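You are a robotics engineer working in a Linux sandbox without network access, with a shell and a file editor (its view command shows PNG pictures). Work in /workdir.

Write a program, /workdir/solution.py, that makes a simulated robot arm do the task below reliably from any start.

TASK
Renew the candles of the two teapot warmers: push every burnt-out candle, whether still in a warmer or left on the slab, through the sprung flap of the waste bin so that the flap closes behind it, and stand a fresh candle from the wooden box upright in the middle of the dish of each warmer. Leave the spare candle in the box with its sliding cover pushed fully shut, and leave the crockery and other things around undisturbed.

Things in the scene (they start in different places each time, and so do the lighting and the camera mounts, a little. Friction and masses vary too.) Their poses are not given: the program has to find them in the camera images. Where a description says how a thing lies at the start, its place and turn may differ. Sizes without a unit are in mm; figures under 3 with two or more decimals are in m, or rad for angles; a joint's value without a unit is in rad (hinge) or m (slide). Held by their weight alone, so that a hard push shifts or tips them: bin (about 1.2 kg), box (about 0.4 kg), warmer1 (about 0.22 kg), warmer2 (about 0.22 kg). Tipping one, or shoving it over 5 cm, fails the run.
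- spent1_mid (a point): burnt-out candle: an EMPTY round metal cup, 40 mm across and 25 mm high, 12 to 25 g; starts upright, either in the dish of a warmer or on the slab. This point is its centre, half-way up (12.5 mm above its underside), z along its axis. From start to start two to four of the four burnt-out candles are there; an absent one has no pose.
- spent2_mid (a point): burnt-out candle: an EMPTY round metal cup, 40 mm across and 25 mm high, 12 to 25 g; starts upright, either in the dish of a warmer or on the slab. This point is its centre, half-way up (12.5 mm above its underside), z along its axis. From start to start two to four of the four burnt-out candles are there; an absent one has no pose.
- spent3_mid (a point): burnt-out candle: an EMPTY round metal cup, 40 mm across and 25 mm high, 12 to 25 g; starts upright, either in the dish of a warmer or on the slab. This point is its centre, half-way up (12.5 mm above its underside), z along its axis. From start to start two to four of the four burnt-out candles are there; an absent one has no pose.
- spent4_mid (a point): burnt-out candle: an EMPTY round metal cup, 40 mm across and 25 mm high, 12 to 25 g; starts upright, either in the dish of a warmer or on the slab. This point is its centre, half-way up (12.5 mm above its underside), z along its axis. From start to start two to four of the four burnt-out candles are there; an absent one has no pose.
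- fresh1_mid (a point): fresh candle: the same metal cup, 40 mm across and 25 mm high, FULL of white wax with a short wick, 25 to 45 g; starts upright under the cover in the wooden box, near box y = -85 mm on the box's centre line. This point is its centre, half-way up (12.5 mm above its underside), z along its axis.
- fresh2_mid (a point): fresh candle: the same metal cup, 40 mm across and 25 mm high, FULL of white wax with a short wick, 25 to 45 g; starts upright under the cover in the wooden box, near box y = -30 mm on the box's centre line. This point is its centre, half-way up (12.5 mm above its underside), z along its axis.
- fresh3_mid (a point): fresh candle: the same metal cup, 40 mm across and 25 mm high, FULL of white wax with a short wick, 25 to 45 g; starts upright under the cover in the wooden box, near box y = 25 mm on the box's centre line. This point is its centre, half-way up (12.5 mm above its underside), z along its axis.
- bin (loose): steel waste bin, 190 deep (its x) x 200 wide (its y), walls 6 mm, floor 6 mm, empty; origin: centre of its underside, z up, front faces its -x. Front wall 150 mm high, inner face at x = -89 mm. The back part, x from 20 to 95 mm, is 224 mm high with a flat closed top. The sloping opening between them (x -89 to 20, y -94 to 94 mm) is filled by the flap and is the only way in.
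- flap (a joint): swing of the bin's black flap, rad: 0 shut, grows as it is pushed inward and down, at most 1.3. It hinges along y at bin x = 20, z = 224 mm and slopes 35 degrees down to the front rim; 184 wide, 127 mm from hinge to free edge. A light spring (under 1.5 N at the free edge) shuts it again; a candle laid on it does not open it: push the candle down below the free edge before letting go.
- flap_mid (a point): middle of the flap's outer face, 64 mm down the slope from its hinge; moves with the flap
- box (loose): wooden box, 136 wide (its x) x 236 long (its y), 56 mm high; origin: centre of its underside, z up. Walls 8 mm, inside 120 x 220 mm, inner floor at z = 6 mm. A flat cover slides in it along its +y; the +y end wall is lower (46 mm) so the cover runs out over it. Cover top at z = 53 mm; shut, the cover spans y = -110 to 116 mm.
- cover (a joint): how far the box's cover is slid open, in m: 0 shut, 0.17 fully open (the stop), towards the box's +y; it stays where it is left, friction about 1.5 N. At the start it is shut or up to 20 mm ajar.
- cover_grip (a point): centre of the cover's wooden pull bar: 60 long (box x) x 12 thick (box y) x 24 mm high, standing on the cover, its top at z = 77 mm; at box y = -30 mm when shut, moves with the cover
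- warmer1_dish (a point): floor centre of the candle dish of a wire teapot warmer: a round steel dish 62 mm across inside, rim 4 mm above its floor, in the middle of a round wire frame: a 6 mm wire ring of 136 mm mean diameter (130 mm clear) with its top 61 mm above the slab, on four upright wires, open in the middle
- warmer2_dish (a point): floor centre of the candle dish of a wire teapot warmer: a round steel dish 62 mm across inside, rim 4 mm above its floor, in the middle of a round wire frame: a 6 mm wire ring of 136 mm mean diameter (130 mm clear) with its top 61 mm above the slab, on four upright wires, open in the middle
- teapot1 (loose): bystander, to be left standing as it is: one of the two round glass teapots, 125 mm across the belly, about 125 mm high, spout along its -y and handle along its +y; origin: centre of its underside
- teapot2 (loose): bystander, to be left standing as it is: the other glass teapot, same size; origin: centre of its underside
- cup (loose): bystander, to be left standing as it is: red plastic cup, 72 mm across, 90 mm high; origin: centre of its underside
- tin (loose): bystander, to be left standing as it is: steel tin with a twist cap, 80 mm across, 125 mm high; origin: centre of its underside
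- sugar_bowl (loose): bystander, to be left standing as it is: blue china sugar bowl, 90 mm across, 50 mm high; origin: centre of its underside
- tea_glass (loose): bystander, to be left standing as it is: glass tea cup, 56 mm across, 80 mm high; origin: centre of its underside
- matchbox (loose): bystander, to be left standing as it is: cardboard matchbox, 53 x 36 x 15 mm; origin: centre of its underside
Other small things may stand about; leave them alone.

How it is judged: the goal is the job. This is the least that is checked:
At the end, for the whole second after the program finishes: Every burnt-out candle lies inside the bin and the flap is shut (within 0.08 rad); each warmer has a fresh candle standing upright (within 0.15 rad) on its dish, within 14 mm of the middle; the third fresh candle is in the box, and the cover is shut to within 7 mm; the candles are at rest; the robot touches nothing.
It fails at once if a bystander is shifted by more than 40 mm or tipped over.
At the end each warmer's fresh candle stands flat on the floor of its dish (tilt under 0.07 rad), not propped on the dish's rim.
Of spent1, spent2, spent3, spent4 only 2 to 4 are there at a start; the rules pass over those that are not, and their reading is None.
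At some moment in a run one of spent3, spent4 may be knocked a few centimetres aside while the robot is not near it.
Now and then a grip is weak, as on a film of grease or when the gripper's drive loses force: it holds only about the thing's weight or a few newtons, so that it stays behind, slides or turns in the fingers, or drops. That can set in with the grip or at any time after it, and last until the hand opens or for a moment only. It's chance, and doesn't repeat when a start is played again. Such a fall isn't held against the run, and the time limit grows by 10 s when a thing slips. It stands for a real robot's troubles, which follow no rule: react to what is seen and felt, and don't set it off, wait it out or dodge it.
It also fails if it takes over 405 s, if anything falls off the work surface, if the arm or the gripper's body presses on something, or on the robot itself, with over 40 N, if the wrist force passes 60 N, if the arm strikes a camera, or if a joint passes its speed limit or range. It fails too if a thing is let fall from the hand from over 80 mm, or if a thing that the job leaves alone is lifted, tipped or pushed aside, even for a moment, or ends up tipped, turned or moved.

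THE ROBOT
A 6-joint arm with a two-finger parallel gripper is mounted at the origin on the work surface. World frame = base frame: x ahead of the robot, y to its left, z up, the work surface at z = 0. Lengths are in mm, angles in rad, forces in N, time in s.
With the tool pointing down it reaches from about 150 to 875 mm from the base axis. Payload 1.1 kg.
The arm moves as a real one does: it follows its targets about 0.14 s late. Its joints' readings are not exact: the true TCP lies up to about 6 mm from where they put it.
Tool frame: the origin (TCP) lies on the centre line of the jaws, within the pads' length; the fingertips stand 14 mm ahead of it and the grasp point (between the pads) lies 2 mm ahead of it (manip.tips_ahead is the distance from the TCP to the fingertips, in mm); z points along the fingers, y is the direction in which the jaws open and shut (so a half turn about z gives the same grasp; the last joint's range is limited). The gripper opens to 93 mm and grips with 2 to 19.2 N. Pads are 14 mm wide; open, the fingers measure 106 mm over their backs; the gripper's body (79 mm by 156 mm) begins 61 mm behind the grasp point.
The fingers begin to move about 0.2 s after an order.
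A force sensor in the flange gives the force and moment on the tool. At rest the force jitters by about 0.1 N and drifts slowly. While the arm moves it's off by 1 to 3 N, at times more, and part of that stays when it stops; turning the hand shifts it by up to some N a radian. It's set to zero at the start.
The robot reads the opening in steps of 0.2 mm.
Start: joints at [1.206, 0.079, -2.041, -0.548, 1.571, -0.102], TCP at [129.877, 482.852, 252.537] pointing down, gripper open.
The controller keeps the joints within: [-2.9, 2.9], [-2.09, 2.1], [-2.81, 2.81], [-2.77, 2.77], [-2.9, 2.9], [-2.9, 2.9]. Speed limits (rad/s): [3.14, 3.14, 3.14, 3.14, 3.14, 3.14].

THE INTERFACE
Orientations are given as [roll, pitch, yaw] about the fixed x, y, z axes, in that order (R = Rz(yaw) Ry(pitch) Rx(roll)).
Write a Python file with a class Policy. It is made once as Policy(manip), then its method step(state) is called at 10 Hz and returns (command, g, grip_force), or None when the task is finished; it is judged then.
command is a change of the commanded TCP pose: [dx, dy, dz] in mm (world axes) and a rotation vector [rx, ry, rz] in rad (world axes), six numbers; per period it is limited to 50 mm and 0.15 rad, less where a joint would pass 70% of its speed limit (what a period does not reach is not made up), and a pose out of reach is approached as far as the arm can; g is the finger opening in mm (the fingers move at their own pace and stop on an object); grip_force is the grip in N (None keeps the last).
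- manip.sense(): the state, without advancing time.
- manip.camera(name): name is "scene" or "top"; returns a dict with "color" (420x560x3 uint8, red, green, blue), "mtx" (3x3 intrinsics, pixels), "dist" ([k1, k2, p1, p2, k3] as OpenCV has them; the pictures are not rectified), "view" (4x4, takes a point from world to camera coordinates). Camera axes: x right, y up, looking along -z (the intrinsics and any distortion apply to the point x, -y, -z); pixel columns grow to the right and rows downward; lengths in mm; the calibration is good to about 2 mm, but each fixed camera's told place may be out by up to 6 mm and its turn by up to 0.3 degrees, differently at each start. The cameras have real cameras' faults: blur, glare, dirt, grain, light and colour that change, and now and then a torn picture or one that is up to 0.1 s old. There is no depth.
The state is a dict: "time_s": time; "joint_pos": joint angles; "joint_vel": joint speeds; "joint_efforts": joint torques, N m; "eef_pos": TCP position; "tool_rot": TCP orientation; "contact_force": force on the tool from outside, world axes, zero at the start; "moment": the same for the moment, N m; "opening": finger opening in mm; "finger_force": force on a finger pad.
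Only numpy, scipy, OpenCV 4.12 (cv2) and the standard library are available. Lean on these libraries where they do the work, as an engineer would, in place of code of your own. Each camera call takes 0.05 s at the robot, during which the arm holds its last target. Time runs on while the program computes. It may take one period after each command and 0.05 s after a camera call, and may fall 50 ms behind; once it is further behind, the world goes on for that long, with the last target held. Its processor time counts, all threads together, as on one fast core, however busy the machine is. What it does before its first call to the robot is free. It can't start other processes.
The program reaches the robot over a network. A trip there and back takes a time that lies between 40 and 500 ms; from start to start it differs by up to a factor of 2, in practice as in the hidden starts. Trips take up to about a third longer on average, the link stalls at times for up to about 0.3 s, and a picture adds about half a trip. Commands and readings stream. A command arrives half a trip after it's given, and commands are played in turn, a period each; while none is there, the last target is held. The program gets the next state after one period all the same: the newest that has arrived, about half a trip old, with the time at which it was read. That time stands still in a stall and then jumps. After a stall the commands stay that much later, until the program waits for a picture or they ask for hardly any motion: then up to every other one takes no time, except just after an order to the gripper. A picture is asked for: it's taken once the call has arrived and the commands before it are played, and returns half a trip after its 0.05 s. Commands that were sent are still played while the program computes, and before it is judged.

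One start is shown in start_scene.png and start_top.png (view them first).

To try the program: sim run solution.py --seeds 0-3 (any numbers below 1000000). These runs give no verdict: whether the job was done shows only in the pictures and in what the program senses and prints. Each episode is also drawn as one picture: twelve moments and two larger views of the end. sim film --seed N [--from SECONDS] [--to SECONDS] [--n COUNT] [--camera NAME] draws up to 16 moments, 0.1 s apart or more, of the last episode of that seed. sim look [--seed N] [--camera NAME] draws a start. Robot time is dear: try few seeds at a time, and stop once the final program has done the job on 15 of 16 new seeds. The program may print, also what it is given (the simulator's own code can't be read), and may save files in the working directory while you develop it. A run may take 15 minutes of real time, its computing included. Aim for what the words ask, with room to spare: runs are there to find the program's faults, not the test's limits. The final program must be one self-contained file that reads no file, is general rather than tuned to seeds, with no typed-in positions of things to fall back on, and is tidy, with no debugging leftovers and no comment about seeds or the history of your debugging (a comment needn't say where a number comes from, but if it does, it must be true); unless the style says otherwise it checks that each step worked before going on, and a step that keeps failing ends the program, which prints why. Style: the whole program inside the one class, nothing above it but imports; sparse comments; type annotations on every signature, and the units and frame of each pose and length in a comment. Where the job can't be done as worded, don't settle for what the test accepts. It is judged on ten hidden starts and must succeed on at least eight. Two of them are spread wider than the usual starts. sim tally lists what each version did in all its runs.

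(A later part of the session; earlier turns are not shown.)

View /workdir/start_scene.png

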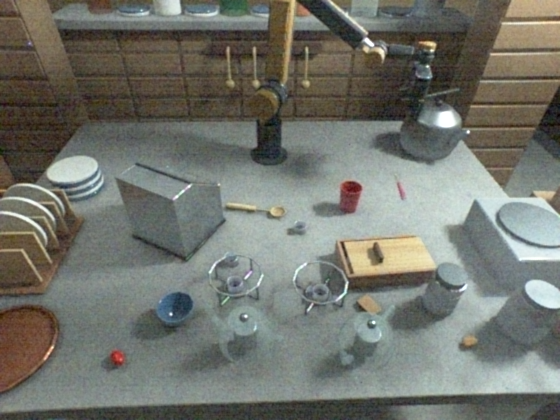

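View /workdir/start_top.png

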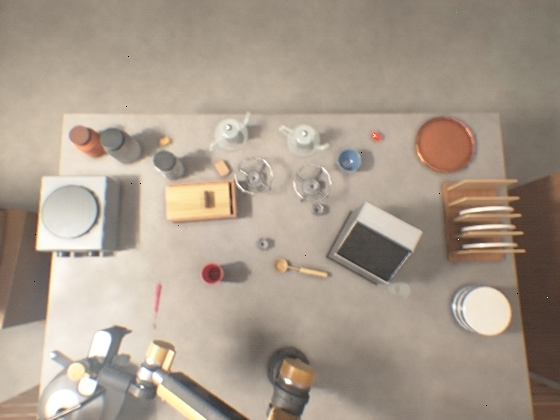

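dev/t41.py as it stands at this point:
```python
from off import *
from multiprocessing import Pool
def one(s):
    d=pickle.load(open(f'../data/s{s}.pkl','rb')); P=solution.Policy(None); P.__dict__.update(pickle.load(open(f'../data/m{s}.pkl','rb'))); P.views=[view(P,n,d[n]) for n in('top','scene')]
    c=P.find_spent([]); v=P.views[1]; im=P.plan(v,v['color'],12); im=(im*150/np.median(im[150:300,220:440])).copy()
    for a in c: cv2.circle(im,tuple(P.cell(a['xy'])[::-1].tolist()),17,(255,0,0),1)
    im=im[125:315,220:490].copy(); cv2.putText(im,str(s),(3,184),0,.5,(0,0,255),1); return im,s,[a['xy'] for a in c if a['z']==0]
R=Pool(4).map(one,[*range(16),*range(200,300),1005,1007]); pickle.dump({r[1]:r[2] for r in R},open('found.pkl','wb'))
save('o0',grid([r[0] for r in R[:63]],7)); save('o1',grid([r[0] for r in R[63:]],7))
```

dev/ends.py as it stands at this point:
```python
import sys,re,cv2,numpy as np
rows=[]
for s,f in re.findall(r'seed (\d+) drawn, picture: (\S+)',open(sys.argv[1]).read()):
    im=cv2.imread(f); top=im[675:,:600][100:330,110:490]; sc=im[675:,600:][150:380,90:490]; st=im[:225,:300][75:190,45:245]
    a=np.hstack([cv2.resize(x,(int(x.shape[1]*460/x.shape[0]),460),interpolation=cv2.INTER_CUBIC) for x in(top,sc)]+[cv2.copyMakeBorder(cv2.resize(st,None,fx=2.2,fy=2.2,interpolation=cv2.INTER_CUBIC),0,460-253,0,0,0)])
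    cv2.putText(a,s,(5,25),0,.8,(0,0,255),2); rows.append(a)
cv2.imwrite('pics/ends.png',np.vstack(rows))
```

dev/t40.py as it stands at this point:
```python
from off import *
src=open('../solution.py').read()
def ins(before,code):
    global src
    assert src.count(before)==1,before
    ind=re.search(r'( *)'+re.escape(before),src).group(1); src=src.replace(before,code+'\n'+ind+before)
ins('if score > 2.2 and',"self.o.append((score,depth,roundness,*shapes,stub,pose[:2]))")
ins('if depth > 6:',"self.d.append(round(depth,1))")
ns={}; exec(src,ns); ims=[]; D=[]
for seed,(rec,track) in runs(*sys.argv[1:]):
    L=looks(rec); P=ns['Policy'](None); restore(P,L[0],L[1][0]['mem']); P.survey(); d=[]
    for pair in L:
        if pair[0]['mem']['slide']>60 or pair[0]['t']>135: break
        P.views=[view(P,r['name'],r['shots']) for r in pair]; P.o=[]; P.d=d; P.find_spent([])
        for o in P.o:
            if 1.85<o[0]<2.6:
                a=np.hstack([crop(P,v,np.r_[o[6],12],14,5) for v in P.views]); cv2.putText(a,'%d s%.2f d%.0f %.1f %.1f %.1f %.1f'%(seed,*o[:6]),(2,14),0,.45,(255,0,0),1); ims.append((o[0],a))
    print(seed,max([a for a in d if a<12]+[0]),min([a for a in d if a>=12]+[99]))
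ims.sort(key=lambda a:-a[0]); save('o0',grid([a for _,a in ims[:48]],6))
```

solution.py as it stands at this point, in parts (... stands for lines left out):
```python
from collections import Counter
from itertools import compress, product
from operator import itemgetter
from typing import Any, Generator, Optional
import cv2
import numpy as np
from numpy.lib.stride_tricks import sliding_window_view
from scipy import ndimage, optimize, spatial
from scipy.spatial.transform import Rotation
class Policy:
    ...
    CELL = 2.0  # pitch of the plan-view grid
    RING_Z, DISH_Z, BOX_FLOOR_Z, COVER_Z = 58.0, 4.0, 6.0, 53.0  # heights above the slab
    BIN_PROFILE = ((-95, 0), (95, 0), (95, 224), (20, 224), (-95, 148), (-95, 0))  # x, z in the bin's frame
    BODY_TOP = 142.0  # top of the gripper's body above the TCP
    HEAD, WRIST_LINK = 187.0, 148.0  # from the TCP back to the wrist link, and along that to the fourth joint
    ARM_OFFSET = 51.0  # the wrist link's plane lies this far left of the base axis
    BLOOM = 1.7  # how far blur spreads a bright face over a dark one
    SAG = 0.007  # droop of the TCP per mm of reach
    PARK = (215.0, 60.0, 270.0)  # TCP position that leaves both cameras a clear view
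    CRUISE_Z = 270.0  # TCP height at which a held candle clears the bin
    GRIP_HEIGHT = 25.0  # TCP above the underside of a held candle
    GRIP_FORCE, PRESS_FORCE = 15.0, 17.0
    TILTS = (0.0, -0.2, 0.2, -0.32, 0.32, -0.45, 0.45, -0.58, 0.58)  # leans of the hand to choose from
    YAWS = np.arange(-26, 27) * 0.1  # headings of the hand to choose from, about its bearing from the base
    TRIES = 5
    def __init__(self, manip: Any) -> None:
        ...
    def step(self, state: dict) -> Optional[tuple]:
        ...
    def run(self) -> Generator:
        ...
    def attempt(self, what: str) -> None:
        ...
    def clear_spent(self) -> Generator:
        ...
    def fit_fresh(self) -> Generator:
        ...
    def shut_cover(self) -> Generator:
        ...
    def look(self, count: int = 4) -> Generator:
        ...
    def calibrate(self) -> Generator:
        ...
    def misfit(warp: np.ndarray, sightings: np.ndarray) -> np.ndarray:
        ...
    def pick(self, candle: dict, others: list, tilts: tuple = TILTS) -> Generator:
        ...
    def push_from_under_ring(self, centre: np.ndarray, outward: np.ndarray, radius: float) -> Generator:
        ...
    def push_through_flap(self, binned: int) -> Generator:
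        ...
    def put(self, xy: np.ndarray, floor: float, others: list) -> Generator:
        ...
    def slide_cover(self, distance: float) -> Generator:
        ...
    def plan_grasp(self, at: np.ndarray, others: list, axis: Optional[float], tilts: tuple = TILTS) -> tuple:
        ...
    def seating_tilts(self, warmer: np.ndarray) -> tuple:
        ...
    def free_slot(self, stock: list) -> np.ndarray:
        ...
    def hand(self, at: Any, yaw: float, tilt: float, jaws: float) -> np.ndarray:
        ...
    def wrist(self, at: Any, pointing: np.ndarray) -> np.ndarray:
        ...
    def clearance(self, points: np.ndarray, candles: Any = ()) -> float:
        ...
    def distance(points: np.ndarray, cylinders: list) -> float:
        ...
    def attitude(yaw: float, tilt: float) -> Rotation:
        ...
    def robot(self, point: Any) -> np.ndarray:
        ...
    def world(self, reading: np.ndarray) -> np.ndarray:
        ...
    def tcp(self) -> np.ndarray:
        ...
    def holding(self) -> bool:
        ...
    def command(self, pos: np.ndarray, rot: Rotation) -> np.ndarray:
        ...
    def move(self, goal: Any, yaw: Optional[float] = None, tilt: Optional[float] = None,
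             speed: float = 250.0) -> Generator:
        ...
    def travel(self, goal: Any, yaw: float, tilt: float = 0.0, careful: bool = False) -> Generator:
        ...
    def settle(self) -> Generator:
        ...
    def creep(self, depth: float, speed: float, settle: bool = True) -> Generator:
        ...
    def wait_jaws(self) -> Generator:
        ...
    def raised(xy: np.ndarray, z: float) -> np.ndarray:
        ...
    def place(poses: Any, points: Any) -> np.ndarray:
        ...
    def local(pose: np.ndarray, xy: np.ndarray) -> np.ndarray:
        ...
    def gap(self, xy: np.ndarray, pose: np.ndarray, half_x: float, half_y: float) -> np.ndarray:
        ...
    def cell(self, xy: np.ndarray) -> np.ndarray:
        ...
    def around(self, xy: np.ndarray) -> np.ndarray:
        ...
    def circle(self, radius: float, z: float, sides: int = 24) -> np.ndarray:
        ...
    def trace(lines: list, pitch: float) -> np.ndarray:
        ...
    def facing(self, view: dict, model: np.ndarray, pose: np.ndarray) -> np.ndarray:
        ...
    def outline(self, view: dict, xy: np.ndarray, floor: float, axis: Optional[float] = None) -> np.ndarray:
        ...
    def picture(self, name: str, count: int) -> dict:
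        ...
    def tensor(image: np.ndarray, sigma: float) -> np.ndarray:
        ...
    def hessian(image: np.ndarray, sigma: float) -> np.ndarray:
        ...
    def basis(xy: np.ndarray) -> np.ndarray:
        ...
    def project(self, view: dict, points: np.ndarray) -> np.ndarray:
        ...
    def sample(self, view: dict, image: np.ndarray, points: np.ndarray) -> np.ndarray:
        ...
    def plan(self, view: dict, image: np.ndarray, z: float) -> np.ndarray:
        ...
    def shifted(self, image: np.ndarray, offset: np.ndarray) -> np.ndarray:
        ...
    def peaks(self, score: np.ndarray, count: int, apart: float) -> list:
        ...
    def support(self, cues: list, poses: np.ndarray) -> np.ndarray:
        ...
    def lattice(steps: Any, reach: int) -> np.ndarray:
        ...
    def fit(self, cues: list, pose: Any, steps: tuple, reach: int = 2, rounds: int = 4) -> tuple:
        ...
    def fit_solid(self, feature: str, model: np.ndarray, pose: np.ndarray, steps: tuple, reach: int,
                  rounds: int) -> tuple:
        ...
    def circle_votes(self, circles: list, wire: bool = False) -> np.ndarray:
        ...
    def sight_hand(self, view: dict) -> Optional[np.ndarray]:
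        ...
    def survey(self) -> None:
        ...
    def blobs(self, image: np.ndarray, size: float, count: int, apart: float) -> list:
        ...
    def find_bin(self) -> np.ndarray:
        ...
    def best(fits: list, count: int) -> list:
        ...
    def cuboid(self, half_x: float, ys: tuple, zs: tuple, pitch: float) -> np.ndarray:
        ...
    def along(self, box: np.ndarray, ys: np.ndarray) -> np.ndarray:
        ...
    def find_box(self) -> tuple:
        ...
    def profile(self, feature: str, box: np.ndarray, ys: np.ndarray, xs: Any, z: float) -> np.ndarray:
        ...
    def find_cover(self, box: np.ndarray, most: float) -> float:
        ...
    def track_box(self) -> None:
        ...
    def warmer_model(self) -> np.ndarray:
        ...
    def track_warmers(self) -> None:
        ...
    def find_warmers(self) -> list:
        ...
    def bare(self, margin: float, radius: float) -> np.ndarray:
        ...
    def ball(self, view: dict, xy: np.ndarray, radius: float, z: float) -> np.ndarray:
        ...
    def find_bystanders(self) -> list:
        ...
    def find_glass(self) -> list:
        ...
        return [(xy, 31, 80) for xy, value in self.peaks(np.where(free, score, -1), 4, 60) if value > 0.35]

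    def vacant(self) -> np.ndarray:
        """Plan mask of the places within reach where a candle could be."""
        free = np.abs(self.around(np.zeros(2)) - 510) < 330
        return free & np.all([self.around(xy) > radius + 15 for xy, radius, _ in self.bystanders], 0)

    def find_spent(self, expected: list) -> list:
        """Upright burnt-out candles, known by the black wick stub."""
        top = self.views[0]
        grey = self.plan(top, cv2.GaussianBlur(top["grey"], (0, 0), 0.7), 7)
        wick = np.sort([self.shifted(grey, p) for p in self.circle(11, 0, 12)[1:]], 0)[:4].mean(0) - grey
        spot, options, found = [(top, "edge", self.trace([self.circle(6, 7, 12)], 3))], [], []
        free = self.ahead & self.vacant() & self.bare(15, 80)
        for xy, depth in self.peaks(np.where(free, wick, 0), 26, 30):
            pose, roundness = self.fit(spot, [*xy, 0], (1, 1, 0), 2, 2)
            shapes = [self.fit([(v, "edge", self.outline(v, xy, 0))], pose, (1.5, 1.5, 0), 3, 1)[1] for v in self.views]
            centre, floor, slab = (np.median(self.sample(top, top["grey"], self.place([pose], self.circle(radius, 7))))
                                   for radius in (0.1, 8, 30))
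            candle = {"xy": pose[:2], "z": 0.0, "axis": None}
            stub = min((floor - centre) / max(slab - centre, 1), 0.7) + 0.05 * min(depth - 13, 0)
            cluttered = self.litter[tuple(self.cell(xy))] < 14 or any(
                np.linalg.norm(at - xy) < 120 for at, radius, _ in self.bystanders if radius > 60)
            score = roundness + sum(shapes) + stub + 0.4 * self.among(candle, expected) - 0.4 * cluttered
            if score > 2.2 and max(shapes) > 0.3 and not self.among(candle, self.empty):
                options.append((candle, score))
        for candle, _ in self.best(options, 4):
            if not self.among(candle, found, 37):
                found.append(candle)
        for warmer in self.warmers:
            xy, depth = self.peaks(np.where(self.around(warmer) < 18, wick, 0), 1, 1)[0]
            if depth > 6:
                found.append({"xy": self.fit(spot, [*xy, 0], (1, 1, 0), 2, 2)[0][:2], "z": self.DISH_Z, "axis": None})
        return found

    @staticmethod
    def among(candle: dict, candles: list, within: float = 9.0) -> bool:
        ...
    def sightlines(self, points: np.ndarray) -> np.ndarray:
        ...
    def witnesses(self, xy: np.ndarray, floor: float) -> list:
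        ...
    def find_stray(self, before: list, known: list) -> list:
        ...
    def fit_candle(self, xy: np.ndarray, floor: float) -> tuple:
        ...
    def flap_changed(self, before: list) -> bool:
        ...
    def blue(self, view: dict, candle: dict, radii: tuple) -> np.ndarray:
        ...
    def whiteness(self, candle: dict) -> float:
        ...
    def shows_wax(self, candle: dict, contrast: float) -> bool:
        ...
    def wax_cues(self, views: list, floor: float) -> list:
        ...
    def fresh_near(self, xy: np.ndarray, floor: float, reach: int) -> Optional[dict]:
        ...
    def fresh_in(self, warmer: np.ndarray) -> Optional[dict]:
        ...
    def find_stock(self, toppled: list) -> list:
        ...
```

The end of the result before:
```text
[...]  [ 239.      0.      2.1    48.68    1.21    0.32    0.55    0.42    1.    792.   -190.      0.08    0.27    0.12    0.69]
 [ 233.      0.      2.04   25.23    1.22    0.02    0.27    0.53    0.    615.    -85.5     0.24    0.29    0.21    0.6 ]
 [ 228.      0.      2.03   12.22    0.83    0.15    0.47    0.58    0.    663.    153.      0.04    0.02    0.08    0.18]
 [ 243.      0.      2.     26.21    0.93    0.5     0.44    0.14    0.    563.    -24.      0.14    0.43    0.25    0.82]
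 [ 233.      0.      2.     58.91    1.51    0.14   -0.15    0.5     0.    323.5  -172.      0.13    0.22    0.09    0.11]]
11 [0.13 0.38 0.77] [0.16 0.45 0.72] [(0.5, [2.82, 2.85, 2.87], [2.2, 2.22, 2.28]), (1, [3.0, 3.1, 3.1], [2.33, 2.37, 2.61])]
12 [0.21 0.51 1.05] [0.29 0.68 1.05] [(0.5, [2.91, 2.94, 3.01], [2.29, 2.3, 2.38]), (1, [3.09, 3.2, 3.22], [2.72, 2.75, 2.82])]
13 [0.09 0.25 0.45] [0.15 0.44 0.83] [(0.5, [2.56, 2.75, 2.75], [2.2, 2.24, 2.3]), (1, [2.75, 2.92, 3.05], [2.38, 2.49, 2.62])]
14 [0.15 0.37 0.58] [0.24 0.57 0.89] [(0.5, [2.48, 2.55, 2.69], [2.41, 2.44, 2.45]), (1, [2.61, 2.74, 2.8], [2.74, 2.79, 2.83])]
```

```bash
cd /workdir && python3 - <<'E'
s=open('solution.py').read()
def rep(a,b):
    global s
    assert s.count(a)==1,(s.count(a),a)
    s=s.replace(a,b)
def between(a,b,new):
    global s
    i=s.index(a); j=s.index(b,i); s=s[:i]+new+s[j:]
between('    def find_spent(','        for candle, _ in self.best(options, 4):','''    def find_spent(self, expected: list) -> list:
        """Upright burnt-out candles, known by their outline and the black wick stub."""
        top, scene = self.views
        stretched = top["grey"] + 1.5 * np.maximum(top["grey"] - 205, 0)  # the camera flattens bright tones
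        top = dict(top, grey=stretched, edge=self.tensor(stretched, 0.8))
        grey = self.plan(top, cv2.GaussianBlur(stretched, (0, 0), 0.7), 7)
        wick = np.sort([self.shifted(grey, p) for p in self.circle(11, 0, 12)[1:]], 0)[:4].mean(0) - grey
        spot = [(top, "edge", self.trace([self.circle(6, 7, 12)], 3))]
        hollow = [(scene, "edge", self.trace([self.circle(9, 12, 12)], 3))]
        free, options, found = self.ahead & self.vacant() & self.bare(15, 80), [], []
        for xy, depth in self.peaks(np.where(free, wick, 0), 30, 30):
            pose, roundness = self.fit(spot, [*xy, 0], (1, 1, 0), 2, 2)
            cues = [[(view, "edge", self.outline(view, xy, 0))] for view in (top, scene)] + [hollow]
            shapes = [self.fit(cue, pose, (1.5, 1.5, 0), 3, 1)[1] for cue in cues]
            centre, floor, slab = (np.median(self.sample(top, stretched, self.place([pose], self.circle(radius, 7))))
                                   for radius in (0.1, 8, 30))
            candle = {"xy": pose[:2], "z": 0.0, "axis": None}
            stub = roundness + min((floor - centre) / max(slab - centre, 1), 0.7) + 0.05 * min(depth - 13, 0)
            cluttered = self.litter[tuple(self.cell(xy))] < 14 or any(
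                np.linalg.norm(at - xy) < 120 for at, radius, _ in self.bystanders if radius > 60)
            score = stub + np.dot(shapes, [1, 1, 0.5]) + 0.4 * self.among(candle, expected) - 0.4 * cluttered
            if score > 2.5 and not self.among(candle, self.empty):
                options.append((candle, score))
''')
open('solution.py','w').write(s)
E
cd dev; cp found.pkl found0.pkl; OMP_NUM_THREADS=1 python3 t41.py; python3 - <<'E'
import pickle,numpy as np
a,b=(pickle.load(open(f,'rb')) for f in('found0.pkl','found.pkl'))
print([(s,a[s],b[s]) for s in a if len(a[s])!=len(b[s]) or any(min(np.linalg.norm(p-q) for q in b[s])>2 for p in a[s])])
E
sed -i 's/if score > 2.2 and/if score > 2.5 and/; s/1.85<o\[0\]<2.6/2.15<o[0]<2.95/; s/\*shapes,stub/*shapes[:2],stub/' t40.py; python3 t40.py r9.log r8.log r7.log r5.log r2.log r4.log r3.log | tr '\n' ';'
```

View /workdir/pics/o0.png

```text
[(214, [array([475.5, 109. ]), array([436.5, -75.5])], [array([475.5, 109. ]), array([435.5, -73.5])]), (239, [array([457.5, -47. ])], [array([458., -47.]), array([428.,  35.])])]
1005 0.7 26.6;1007 0.0 22.8;275 0.0 47.7;264 0.0 30.1;273 0.0 22.7;203 0.0 99;209 0.0 33.3;275 0.0 47.8;203 0.0 99;228 0.0 37.6;239 0.0 56.7;241 2.9 35.0;273 0.0 19.4;226 0.0 34.2;100 0.0 34.6;101 0.0 37.2;102 0.0 26.8;103 0.0 47.4;1 5.9 32.5;2 0.8 30.0;9 0.0 50.3;11 0.1 48.2;17 0.0 35.9;18 0 46.4;19 0.0 37.0;20 2.9 35.0;0 0.0 40.4;3 0.0 27.4;14 0.0 17.4;16 0.0 99;
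```

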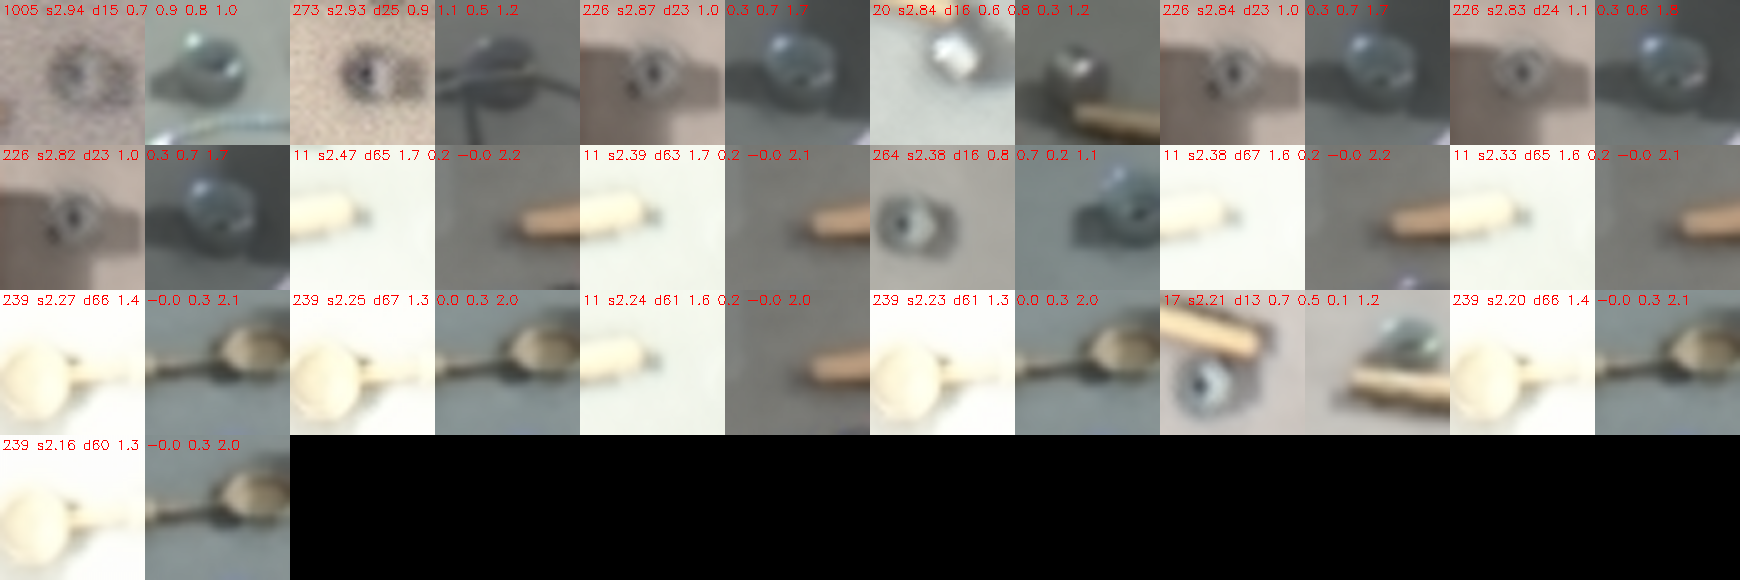

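```bash
cd /workdir && python3 - <<'E'
s=open('solution.py').read()
def rep(a,b):
    global s
    assert s.count(a)==1,(s.count(a),a)
    s=s.replace(a,b)
rep('stub = roundness + min(','stub = min(roundness, 1.2) + min(')
rep('if score > 2.5 and not','if score > 2.5 and max(shapes) > 0.3 and not')
rep('''            if depth > 6:
                found.append({"xy": self.fit(spot, [*xy, 0], (1, 1, 0), 2, 2)[0][:2], "z": self.DISH_Z, "axis": None})
''','''            candle = {"xy": self.fit(spot, [*xy, 0], (1, 1, 0), 2, 2)[0][:2], "z": self.DISH_Z, "axis": None}
            if depth > (13 if self.among(candle, self.empty) else 7):
                found.append(candle)
''')
open('solution.py','w').write(s)
E
cd dev; OMP_NUM_THREADS=1 python3 t41.py; python3 - <<'E'
import pickle,numpy as np
a,b=(pickle.load(open(f,'rb')) for f in('found0.pkl','found.pkl'))
print([(s,a[s],b[s]) for s in a if len(a[s])!=len(b[s])])
E
cd ..; awk 'length>120{print FNR": "length}' solution.py; python3 -m pyflakes solution.py; md5sum solution.py; sim run solution.py --seeds 2000-2003 2>&1 | tee v3.log; python3 dev/ends.py v3.log
```

View /workdir/pics/ends.png

```text
[(239, [array([457.5, -47. ])], [array([458., -47.]), array([428.,  35.])])]
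e576319b35b770380a928821640ea1af  solution.py
seed 2000: ran (191.06 s, 12.0 s of it while the program computed)
  peaks (forces smoothed over 0.04 s; joint_speed as a share of its limit): {'wrist_N': 19.64, 'joint_speed': 0.48}
  printed:
    Done: burnt-out candles binned, both warmers renewed, cover shut.
seed 2001: ran (158.51 s, 11.06 s of it while the program computed)
  peaks (forces smoothed over 0.04 s; joint_speed as a share of its limit): {'wrist_N': 18.62, 'joint_speed': 0.48}
  printed:
    Done: burnt-out candles binned, both warmers renewed, cover shut.
seed 2002: ran (171.93 s, 10.71 s of it while the program computed)
  peaks (forces smoothed over 0.04 s; joint_speed as a share of its limit): {'wrist_N': 16.83, 'joint_speed': 0.45}
  printed:
    Done: burnt-out candles binned, both warmers renewed, cover shut.
seed 2003: ran (205.81 s, 11.88 s of it while the program computed)
  peaks (forces smoothed over 0.04 s; joint_speed as a share of its limit): {'wrist_N': 18.34, 'joint_speed': 0.48}
  printed:
    Done: burnt-out candles binned, both warmers renewed, cover shut.
seed 2000 drawn, picture: /workdir/pics/film_172_2000.png
seed 2001 drawn, picture: /workdir/pics/film_172_2001.png
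seed 2002 drawn, picture: /workdir/pics/film_172_2002.png
seed 2003 drawn, picture: /workdir/pics/film_172_2003.png
4 run
```

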